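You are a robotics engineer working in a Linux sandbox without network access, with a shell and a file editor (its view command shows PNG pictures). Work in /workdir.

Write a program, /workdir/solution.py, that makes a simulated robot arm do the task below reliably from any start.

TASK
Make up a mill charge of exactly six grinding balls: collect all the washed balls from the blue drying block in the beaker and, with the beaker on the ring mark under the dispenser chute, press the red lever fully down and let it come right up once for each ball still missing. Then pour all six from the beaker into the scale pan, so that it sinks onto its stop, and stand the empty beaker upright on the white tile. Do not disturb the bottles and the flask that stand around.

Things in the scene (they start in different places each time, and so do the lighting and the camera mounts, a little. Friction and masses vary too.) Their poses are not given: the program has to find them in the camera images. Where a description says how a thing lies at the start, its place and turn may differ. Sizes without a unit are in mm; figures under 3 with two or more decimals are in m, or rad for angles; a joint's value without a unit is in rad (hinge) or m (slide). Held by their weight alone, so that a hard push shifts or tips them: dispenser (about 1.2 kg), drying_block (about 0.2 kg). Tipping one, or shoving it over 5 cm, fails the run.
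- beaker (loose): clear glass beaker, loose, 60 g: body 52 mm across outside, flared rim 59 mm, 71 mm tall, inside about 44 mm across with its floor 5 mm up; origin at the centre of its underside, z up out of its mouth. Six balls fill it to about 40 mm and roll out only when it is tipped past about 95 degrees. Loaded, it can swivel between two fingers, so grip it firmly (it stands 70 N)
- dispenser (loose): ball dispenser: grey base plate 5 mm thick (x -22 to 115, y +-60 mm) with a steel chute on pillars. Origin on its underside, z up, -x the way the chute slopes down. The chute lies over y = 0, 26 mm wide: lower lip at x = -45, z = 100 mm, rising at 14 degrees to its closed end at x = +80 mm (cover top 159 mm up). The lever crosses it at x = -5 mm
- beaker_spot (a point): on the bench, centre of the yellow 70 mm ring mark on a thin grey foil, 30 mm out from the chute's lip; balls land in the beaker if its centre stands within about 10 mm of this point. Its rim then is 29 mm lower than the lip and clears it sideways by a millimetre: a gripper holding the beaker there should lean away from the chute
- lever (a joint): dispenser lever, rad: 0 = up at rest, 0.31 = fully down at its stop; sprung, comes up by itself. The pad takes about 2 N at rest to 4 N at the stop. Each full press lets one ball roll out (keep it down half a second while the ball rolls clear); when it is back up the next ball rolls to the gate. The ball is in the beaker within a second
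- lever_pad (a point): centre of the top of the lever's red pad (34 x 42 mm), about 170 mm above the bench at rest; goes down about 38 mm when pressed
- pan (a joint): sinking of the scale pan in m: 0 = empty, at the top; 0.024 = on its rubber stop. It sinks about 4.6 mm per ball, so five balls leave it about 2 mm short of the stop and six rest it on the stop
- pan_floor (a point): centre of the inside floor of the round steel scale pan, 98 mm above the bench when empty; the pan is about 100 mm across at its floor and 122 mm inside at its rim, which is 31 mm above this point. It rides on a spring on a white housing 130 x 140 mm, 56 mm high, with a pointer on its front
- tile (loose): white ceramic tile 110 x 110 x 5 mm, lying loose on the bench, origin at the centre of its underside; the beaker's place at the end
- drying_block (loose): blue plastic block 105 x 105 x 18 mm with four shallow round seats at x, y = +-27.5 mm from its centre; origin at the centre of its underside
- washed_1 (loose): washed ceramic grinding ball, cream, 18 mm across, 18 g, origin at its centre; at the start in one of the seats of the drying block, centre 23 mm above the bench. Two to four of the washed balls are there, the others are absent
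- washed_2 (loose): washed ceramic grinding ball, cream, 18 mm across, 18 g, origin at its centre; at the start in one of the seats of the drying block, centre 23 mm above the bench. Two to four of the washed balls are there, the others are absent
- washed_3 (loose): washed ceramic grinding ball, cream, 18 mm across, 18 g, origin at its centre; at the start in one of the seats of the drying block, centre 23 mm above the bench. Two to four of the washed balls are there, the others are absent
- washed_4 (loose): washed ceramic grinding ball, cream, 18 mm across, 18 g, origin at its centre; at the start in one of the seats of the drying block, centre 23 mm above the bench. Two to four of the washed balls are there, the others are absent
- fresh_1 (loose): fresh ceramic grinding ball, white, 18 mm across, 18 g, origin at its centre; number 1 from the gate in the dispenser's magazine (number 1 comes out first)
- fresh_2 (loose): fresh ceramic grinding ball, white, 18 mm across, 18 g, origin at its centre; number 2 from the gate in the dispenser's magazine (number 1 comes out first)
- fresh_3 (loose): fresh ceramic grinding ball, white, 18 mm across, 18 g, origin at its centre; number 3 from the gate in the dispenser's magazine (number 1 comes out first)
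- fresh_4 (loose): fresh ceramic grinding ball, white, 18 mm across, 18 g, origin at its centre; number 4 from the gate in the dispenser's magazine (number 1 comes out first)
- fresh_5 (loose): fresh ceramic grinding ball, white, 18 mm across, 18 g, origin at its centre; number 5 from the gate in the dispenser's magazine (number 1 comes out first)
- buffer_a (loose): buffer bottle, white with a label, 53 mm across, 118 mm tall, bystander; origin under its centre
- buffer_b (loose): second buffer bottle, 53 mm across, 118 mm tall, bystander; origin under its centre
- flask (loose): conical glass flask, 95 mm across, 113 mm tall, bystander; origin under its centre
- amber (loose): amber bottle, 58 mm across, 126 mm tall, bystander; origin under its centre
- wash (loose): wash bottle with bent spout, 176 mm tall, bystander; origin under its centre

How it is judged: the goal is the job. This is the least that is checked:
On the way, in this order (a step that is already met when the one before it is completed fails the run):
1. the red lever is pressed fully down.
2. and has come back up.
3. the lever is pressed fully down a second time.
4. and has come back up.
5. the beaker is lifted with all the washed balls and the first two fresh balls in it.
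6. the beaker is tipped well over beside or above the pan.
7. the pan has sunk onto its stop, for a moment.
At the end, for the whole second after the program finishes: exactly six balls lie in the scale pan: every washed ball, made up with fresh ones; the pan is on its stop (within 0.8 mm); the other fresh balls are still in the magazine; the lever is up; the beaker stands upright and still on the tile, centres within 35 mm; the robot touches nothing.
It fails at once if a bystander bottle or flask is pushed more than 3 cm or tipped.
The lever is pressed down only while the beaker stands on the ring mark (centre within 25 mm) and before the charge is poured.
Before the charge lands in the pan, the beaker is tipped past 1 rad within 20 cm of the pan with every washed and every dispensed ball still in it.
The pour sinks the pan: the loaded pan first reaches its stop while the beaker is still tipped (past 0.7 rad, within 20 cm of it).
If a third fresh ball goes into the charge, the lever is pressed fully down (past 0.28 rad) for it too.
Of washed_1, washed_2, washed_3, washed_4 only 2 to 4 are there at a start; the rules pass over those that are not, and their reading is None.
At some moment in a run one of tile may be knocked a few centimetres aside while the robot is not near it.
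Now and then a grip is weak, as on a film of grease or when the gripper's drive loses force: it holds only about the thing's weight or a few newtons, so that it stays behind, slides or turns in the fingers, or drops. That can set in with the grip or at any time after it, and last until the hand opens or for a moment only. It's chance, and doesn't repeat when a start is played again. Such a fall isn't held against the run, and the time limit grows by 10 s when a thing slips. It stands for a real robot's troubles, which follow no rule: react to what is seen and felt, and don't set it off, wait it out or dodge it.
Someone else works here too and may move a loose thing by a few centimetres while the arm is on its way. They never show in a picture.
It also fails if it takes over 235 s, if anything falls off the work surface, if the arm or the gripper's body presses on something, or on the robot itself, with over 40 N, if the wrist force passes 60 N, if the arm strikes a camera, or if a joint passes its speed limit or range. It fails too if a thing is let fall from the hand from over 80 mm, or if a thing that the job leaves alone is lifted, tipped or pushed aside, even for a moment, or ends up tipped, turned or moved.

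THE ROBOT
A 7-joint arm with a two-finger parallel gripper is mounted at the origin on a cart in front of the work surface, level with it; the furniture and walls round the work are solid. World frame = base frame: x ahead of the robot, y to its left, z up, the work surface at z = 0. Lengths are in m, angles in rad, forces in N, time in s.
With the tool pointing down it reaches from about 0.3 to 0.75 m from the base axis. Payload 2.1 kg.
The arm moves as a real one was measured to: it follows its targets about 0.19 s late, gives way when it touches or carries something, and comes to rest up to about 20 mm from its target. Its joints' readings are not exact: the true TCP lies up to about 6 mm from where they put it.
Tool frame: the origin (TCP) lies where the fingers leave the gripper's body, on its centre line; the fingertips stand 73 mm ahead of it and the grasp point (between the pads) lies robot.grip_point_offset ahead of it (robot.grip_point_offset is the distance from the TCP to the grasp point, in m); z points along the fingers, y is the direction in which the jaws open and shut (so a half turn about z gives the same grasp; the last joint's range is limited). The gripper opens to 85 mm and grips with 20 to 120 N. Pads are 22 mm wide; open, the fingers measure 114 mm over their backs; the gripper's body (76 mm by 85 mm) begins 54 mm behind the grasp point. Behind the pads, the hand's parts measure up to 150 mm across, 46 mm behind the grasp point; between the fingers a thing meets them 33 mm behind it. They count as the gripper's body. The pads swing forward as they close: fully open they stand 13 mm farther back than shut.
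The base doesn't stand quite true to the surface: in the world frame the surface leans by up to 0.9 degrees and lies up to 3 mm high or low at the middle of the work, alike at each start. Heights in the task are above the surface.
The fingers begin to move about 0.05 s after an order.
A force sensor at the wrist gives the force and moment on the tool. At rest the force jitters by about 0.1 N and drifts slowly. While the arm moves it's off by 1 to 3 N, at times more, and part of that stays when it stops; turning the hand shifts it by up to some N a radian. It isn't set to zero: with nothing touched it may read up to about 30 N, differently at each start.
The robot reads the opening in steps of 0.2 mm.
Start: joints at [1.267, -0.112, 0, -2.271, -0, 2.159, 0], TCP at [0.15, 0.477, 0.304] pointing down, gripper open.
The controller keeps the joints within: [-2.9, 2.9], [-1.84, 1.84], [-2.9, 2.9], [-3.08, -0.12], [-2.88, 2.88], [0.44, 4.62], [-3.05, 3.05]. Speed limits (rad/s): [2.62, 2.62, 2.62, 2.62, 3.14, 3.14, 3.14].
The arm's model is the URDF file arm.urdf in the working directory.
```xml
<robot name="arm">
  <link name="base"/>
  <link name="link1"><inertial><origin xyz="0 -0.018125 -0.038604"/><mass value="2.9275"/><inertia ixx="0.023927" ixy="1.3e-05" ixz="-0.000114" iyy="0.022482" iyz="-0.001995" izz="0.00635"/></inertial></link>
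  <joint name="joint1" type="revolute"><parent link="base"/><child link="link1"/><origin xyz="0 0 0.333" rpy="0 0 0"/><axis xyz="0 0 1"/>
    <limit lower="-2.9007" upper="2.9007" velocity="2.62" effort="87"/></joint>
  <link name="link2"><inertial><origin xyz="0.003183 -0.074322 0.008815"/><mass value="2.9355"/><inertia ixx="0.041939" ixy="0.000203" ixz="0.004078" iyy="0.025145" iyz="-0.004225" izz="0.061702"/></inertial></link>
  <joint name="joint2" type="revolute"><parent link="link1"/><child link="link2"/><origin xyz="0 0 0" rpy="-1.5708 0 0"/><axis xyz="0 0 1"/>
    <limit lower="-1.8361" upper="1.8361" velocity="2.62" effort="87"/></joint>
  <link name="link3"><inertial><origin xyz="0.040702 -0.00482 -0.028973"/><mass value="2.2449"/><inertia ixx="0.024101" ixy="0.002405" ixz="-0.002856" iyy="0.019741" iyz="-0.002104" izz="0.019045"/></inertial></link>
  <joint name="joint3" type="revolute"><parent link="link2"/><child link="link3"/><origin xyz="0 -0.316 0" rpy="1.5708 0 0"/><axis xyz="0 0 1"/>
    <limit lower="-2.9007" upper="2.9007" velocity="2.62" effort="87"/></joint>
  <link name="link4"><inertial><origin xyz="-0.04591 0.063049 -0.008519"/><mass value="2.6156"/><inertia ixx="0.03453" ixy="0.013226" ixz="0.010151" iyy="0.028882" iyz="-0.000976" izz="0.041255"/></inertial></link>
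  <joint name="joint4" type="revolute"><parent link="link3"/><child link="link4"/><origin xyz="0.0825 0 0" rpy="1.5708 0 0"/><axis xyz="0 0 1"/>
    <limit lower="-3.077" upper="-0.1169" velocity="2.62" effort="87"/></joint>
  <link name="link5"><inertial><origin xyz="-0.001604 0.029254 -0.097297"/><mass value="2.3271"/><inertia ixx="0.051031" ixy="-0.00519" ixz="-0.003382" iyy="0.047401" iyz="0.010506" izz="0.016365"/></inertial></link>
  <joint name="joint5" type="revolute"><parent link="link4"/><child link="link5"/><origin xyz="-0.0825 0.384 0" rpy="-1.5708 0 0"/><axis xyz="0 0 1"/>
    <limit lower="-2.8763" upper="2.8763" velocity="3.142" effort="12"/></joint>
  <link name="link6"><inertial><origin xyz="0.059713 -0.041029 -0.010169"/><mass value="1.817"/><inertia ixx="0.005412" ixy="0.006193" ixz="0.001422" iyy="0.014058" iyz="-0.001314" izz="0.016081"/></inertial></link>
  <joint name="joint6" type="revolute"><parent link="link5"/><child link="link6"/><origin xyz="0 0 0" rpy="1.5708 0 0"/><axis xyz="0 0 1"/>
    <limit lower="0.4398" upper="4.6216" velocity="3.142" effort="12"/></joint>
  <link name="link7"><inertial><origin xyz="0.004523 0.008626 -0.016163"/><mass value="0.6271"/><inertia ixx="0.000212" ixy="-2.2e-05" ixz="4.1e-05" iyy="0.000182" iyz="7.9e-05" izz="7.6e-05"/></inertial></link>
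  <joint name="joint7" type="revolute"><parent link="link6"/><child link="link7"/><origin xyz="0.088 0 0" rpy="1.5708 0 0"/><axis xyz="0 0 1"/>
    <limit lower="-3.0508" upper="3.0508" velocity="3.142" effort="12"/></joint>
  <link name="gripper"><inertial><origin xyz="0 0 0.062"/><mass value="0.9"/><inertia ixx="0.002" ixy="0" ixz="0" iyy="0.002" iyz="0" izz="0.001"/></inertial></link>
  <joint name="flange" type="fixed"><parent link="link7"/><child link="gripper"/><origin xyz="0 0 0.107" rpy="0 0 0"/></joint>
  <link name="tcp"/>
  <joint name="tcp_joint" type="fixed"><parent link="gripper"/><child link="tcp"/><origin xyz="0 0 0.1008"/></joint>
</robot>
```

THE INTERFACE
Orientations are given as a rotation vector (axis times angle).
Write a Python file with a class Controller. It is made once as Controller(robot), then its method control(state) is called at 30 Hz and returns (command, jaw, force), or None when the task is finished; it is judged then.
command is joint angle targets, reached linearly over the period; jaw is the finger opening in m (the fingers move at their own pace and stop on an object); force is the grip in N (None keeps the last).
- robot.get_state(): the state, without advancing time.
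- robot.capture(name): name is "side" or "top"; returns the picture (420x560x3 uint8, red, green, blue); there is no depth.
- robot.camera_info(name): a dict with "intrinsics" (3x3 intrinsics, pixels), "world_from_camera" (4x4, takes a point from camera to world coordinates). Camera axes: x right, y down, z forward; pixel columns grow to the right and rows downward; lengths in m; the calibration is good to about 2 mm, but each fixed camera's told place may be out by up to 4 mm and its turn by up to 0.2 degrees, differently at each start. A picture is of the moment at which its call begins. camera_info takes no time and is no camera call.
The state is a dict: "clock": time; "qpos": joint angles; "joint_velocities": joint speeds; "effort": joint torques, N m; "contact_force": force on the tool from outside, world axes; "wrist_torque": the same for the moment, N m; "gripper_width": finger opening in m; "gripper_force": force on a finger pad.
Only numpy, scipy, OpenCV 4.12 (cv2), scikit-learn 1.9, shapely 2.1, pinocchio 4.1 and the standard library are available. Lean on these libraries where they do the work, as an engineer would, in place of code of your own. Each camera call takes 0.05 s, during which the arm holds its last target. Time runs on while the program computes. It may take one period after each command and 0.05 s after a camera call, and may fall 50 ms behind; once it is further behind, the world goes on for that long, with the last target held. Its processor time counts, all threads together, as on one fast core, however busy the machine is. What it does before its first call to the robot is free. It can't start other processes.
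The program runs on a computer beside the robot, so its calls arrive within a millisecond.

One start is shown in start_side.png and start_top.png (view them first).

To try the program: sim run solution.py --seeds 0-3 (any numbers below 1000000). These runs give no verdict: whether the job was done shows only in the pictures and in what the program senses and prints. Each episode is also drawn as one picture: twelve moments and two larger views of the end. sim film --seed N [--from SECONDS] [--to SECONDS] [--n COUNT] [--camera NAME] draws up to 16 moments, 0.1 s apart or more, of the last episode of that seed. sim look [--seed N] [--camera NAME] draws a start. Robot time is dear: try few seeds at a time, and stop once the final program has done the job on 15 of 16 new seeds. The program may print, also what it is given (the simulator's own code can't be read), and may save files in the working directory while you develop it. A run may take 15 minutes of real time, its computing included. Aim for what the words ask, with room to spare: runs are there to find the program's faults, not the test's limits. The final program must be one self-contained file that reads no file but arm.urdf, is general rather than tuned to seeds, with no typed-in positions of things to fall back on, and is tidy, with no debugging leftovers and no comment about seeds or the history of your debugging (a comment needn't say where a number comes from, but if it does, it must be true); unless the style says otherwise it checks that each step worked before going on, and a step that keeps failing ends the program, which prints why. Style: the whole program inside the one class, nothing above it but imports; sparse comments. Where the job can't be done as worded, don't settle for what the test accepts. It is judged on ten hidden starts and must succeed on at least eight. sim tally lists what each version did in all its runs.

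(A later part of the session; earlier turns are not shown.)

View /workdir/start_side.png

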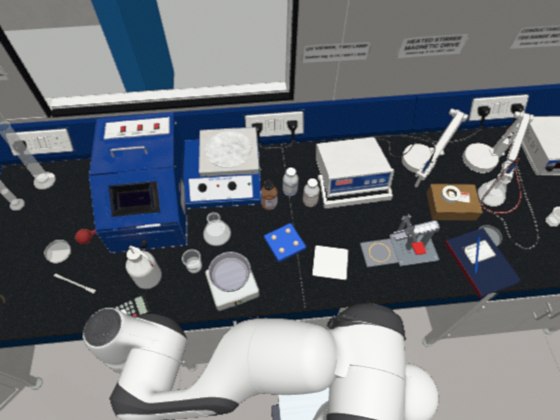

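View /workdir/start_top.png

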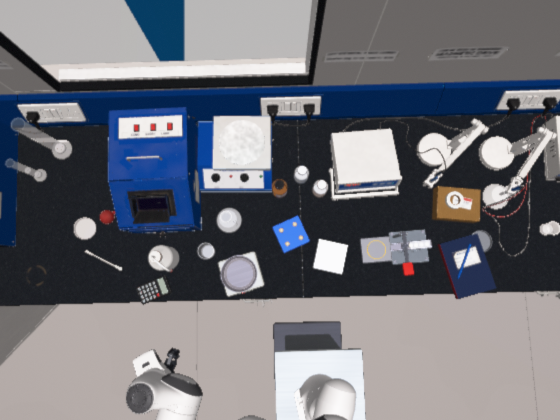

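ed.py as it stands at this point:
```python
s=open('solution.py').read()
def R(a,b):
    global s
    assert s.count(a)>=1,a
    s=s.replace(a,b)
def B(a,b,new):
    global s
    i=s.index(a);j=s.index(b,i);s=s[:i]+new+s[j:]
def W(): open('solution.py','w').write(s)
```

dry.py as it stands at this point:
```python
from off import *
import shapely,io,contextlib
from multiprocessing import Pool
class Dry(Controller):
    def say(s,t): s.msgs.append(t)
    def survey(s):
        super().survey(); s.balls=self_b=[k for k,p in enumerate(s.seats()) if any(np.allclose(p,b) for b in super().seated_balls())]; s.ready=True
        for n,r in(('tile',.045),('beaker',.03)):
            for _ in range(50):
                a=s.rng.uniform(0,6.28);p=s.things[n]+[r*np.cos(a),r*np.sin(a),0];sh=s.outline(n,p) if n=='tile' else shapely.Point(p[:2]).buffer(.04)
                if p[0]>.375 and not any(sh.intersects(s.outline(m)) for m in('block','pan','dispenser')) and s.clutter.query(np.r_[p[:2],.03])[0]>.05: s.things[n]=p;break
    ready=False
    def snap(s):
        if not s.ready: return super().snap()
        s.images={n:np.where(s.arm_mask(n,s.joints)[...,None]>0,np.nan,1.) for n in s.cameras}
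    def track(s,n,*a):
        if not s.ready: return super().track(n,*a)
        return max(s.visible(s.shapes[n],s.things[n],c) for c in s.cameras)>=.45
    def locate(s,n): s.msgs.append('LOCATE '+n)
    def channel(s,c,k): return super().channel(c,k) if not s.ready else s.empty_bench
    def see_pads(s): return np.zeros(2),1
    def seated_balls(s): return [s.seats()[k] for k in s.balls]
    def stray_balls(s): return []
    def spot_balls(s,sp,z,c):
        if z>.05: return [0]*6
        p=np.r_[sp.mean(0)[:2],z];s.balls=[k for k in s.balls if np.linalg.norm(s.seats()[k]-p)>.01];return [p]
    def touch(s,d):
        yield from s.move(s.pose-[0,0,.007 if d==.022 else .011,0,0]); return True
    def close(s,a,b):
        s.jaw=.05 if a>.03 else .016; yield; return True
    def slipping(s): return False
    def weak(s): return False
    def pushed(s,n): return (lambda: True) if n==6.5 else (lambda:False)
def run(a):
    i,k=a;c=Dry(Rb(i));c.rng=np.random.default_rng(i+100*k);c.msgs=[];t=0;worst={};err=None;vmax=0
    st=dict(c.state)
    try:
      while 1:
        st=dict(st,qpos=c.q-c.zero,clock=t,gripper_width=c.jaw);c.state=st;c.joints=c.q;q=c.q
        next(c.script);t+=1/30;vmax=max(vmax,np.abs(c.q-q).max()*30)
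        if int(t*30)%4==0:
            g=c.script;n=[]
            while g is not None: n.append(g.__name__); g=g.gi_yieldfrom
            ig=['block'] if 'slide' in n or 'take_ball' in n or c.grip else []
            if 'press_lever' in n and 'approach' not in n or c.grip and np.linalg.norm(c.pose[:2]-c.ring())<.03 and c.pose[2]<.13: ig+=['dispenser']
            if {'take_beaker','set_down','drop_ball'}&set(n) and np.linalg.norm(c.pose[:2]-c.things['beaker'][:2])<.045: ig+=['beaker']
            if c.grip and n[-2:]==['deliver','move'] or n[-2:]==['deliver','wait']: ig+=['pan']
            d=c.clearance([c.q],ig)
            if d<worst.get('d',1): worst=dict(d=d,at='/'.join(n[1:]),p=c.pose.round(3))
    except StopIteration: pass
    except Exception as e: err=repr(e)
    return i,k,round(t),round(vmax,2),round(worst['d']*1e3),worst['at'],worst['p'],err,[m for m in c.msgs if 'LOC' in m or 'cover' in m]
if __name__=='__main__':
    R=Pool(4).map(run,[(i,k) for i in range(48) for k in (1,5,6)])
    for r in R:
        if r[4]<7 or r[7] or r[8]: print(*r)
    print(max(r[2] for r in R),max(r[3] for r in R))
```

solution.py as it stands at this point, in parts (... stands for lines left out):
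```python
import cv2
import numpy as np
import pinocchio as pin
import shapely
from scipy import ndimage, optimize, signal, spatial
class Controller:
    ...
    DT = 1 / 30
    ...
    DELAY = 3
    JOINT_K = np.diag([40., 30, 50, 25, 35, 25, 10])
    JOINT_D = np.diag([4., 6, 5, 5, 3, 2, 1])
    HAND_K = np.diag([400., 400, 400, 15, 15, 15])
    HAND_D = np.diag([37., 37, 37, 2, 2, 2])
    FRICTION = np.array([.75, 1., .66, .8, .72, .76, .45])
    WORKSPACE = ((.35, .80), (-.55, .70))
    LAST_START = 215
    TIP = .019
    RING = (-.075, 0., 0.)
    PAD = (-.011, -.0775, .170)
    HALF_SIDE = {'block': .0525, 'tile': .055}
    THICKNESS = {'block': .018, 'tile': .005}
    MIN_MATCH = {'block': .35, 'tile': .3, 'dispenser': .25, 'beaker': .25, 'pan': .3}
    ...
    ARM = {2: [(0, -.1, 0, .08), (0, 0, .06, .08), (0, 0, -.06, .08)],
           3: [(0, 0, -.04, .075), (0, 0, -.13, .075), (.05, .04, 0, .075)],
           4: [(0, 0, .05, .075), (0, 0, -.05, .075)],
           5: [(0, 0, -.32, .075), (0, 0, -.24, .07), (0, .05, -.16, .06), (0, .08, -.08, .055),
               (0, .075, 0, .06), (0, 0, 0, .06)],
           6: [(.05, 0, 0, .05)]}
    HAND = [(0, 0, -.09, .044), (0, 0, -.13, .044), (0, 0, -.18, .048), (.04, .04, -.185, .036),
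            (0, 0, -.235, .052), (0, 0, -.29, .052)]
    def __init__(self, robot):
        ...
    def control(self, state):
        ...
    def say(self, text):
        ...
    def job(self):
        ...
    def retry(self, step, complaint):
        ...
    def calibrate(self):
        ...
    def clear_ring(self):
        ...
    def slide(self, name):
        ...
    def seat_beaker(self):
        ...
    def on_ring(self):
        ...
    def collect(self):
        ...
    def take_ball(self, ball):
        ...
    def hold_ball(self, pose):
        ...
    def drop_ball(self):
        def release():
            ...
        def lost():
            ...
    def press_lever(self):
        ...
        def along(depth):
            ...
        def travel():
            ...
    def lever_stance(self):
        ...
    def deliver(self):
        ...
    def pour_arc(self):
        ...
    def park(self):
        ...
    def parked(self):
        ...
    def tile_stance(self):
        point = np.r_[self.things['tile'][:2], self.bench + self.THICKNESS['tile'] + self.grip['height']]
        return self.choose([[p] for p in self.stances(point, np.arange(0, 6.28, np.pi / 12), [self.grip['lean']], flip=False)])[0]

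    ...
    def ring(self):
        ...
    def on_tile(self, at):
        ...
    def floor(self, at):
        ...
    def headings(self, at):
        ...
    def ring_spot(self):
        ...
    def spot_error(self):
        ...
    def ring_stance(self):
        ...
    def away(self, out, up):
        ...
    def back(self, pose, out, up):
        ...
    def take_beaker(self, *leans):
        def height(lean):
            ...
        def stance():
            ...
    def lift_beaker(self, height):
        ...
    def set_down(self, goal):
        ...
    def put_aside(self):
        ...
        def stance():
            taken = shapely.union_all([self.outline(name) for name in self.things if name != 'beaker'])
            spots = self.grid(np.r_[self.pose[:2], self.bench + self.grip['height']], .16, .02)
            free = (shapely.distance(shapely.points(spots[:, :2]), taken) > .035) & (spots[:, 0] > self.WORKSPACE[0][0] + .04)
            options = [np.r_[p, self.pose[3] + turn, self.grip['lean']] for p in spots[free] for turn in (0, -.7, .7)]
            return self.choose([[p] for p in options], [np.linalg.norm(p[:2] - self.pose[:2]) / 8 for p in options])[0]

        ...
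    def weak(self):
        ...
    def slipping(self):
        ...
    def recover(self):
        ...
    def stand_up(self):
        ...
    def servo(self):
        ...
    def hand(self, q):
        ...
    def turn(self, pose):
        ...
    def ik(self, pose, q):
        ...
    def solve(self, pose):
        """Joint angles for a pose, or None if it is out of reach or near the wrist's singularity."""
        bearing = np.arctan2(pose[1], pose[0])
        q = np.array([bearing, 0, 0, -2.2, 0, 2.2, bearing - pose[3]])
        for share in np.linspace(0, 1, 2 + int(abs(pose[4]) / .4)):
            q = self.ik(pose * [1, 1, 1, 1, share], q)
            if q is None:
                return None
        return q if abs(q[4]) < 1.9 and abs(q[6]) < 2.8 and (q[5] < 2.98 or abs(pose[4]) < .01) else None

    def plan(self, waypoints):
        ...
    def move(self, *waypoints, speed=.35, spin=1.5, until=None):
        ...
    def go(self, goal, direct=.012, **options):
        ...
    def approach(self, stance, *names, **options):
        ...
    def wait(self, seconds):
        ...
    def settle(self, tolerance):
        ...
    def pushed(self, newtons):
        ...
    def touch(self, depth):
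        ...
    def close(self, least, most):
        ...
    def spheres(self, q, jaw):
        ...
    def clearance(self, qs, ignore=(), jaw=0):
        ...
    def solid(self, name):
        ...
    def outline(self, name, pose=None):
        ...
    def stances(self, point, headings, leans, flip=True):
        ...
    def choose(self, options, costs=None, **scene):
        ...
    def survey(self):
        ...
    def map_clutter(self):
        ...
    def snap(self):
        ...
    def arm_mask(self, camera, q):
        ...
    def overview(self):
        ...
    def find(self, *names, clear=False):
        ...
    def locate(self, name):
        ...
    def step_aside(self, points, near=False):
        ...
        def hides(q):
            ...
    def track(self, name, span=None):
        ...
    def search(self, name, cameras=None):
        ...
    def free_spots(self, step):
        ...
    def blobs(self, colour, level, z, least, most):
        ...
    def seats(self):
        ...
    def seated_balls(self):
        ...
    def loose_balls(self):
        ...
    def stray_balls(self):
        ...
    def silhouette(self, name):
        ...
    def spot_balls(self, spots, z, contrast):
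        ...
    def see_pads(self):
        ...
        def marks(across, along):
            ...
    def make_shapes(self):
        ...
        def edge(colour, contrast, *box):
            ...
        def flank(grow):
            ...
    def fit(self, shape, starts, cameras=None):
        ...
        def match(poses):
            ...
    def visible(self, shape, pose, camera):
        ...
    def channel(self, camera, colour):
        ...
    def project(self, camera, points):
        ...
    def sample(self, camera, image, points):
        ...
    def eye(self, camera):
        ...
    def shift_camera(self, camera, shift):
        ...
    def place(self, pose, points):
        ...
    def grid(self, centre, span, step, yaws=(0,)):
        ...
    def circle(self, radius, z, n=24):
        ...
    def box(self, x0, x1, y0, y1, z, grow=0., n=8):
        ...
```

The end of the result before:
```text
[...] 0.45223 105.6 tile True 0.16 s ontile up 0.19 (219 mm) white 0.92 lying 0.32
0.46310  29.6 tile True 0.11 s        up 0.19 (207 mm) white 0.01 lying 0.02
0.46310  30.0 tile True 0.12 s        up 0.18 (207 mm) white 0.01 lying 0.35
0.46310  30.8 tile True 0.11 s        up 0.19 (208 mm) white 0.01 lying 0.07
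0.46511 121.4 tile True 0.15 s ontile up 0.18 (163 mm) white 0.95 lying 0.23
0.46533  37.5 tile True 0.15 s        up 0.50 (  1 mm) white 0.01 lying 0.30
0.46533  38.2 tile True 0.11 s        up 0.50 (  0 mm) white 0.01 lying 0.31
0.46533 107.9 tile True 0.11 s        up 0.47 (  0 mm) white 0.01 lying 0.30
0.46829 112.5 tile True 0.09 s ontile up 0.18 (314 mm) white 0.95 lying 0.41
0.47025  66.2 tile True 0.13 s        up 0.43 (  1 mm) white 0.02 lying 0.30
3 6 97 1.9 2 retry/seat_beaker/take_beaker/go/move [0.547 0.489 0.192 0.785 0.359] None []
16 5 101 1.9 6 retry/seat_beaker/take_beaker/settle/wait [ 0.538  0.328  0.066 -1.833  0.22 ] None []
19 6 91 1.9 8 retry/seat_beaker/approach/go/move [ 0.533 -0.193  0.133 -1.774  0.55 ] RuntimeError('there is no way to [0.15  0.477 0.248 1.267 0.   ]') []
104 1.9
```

```bash
cd /workdir; python - <<'E'
import dry,numpy as np
np.set_printoptions(precision=2,suppress=True)
go=dry.Dry.go
def g(s,goal,**k):
    try: return (yield from go(s,goal,**k))
    except RuntimeError:
        print(s.pose,s.q,s.things['tile'])
        for z in np.arange(s.pose[2],.3,.02):
            p=s.plan([np.r_[s.pose[:2],z,s.pose[3:]]]);print(round(z,2),None if p is None else p[-1,5:])
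        raise
dry.Dry.go=g;print(dry.run((19,6))[-2])
E
```

```text
[ 0.37 -0.01  0.12  0.79  0.85] [-0.34 -0.25 -0.   -2.95  1.58  2.4  -2.53] [ 0.39  0.01 -0.09]
0.12 [-0.34 -0.25 -0.   -2.95  1.58  2.4  -2.53]
0.14 [-0.34 -0.34 -0.   -2.97  1.51  2.4  -2.43]
0.16 None
0.18 None
0.2 None
0.22 None
0.24 None
0.26 None
0.28 None
RuntimeError('there is no way to [0.15 0.48 0.25 1.27 0.  ]')
```

```bash
cd /workdir; python - <<'E'
from ed import *
R("""        return self.choose([[p] for p in self.stances(point, np.arange(0, 6.28, np.pi / 12), [self.grip['lean']], flip=False)])[0]""","""        options = self.stances(point, np.arange(0, 6.28, np.pi / 12), [self.grip['lean']], flip=False)
        return self.choose([[p, self.back(p, .035, .06)] for p in options])[0]""")
R("""            return self.choose([[p] for p in options], [np.linalg.norm(p[:2] - self.pose[:2]) / 8 for p in options])[0]""","""            costs = [np.linalg.norm(p[:2] - self.pose[:2]) / 8 for p in options]
            return self.choose([[p, self.back(p, .035, .06)] for p in options], costs)[0]""")
R("""        return q if abs(q[4]) < 1.9 and abs(q[6]) < 2.8 and (q[5] < 2.98 or abs(pose[4]) < .01) else None""","""        roomy = q[3] > -2.92 and abs(q[4]) < 1.9 and abs(q[6]) < 2.8
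        return q if roomy and (q[5] < 2.98 or abs(pose[4]) < .01) else None""")
W()
E
sed -i 's/for k in (1,5,6)/for k in (1,5,6,7,8)/' dry.py; OMP_NUM_THREADS=1 python dry.py; python mkdev.py; sim run dev.py --seeds 102,103,108,109 | grep -v 'went down'
```

```text
3 6 97 1.9 2 retry/seat_beaker/take_beaker/go/move [0.547 0.489 0.192 0.785 0.359] None []
16 5 101 1.9 6 retry/seat_beaker/take_beaker/settle/wait [ 0.538  0.328  0.066 -1.833  0.22 ] None []
16 7 99 1.9 4 retry/seat_beaker/take_beaker/settle/wait [ 0.546  0.325  0.062 -1.571  0.36 ] None []
39 8 94 1.9 6 retry/seat_beaker/take_beaker/move [0.544 0.444 0.083 0.    0.55 ] None []
47 8 96 1.9 5 retry/seat_beaker/lift_beaker/move [ 0.515  0.333  0.082 -1.309  0.55 ] None []
104 1.9
seed 102: ran (152.03 s, 3.63 s of it while the program computed)
  peaks (forces smoothed over 0.04 s; joint_speed as a share of its limit): {'wrist_N': 8.0, 'joint_speed': 0.63}; upsets: ['beaker was moved 26 mm at 2.1 s', 'tile knocked at 46.8 s']
  printed:
      0.0 s  4 washed balls on the block
      9.0 s  hand and camera agree to 0.4 mm
     16.7 s  slid the tile 13 mm off the ring mark
     34.5 s  the beaker is 3 mm from the middle of the ring
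     80.4 s  the beaker is 14 mm from the middle of the ring
     88.4 s  slid the tile 13 mm off the ring mark
     92.9 s  the grip on the beaker gave way
    109.3 s  the beaker is 2 mm from the middle of the ring
    111.6 s  the beaker is 1 mm from the middle of the ring
    117.7 s  the beaker is 1 mm from the middle of the ring
    147.1 s  the beaker is 7 mm from the middle of the tile
    150.1 s  6 balls in the pan
    150.1 s  the beaker is 4 mm from the middle of the tile
    150.1 s  done
    key 0.47025
seed 103: ran (109.33 s, 2.43 s of it while the program computed)
  peaks (forces smoothed over 0.04 s; joint_speed as a share of its limit): {'wrist_N': 8.68, 'joint_speed': 0.63}; upsets: ['beaker was moved 18 mm at 2.0 s', 'tile knocked at 31.8 s']
  printed:
      0.0 s  3 washed balls on the block
      9.1 s  hand and camera agree to 0.5 mm
     24.8 s  the beaker is 4 mm from the middle of the ring
     59.9 s  the beaker is 4 mm from the middle of the ring
     65.8 s  the beaker is 2 mm from the middle of the ring
     71.7 s  the beaker is 2 mm from the middle of the ring
    104.5 s  the beaker is 4 mm from the middle of the tile
    107.6 s  6 balls in the pan
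    107.6 s  the beaker is 4 mm from the middle of the tile
    107.6 s  done
    key 0.45089
seed 108: ran (128.22 s, 3.76 s of it while the program computed)
  peaks (forces smoothed over 0.04 s; joint_speed as a share of its limit): {'wrist_N': 7.91, 'joint_speed': 0.63}; upsets: ['beaker was moved 27 mm at 2.8 s', 'tile knocked at 29.6 s']
  printed:
      0.0 s  3 washed balls on the block
      9.7 s  hand and camera agree to 0.4 mm
     32.3 s  the beaker is 1 mm from the middle of the ring
     64.6 s  the beaker is 3 mm from the middle of the ring
     70.6 s  the beaker is 2 mm from the middle of the ring
     76.7 s  the beaker is 2 mm from the middle of the ring
     87.7 s  the grip on the beaker gave way
    123.2 s  the beaker is 1 mm from the middle of the tile
    126.3 s  6 balls in the pan
    126.3 s  the beaker is 2 mm from the middle of the tile
    126.3 s  done
    key 0.44227
seed 109: stopped at 0.10 s: the program stopped with an error, or used up its computing time (0.1 s)
  peaks (forces smoothed over 0.04 s; joint_speed as a share of its limit): {'wrist_N': 0.02, 'joint_speed': 0.0}
  printed:
    Traceback (most recent call last):
      File "/workdir/dev.py", line 1126, in control
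        os.makedirs('runs',exist_ok=True);pickle.dump(dict(log=s.log,pics=s.pics,tr=s.tr,said=s.said,clutter=s.clutter.data),open('runs/%s.pkl'%s.key,'wb'));print('key',s.key)
                                                                                                             ^^^^^^^^^^^^^^
    AttributeError: 'NoneType' object has no attribute 'data'
      0.0 s  giving up: the pan is not found
seed 102 drawn, picture: /workdir/pics/film_82_102.png
seed 103 drawn, picture: /workdir/pics/film_82_103.png
seed 108 drawn, picture: /workdir/pics/film_82_108.png
4 run
```

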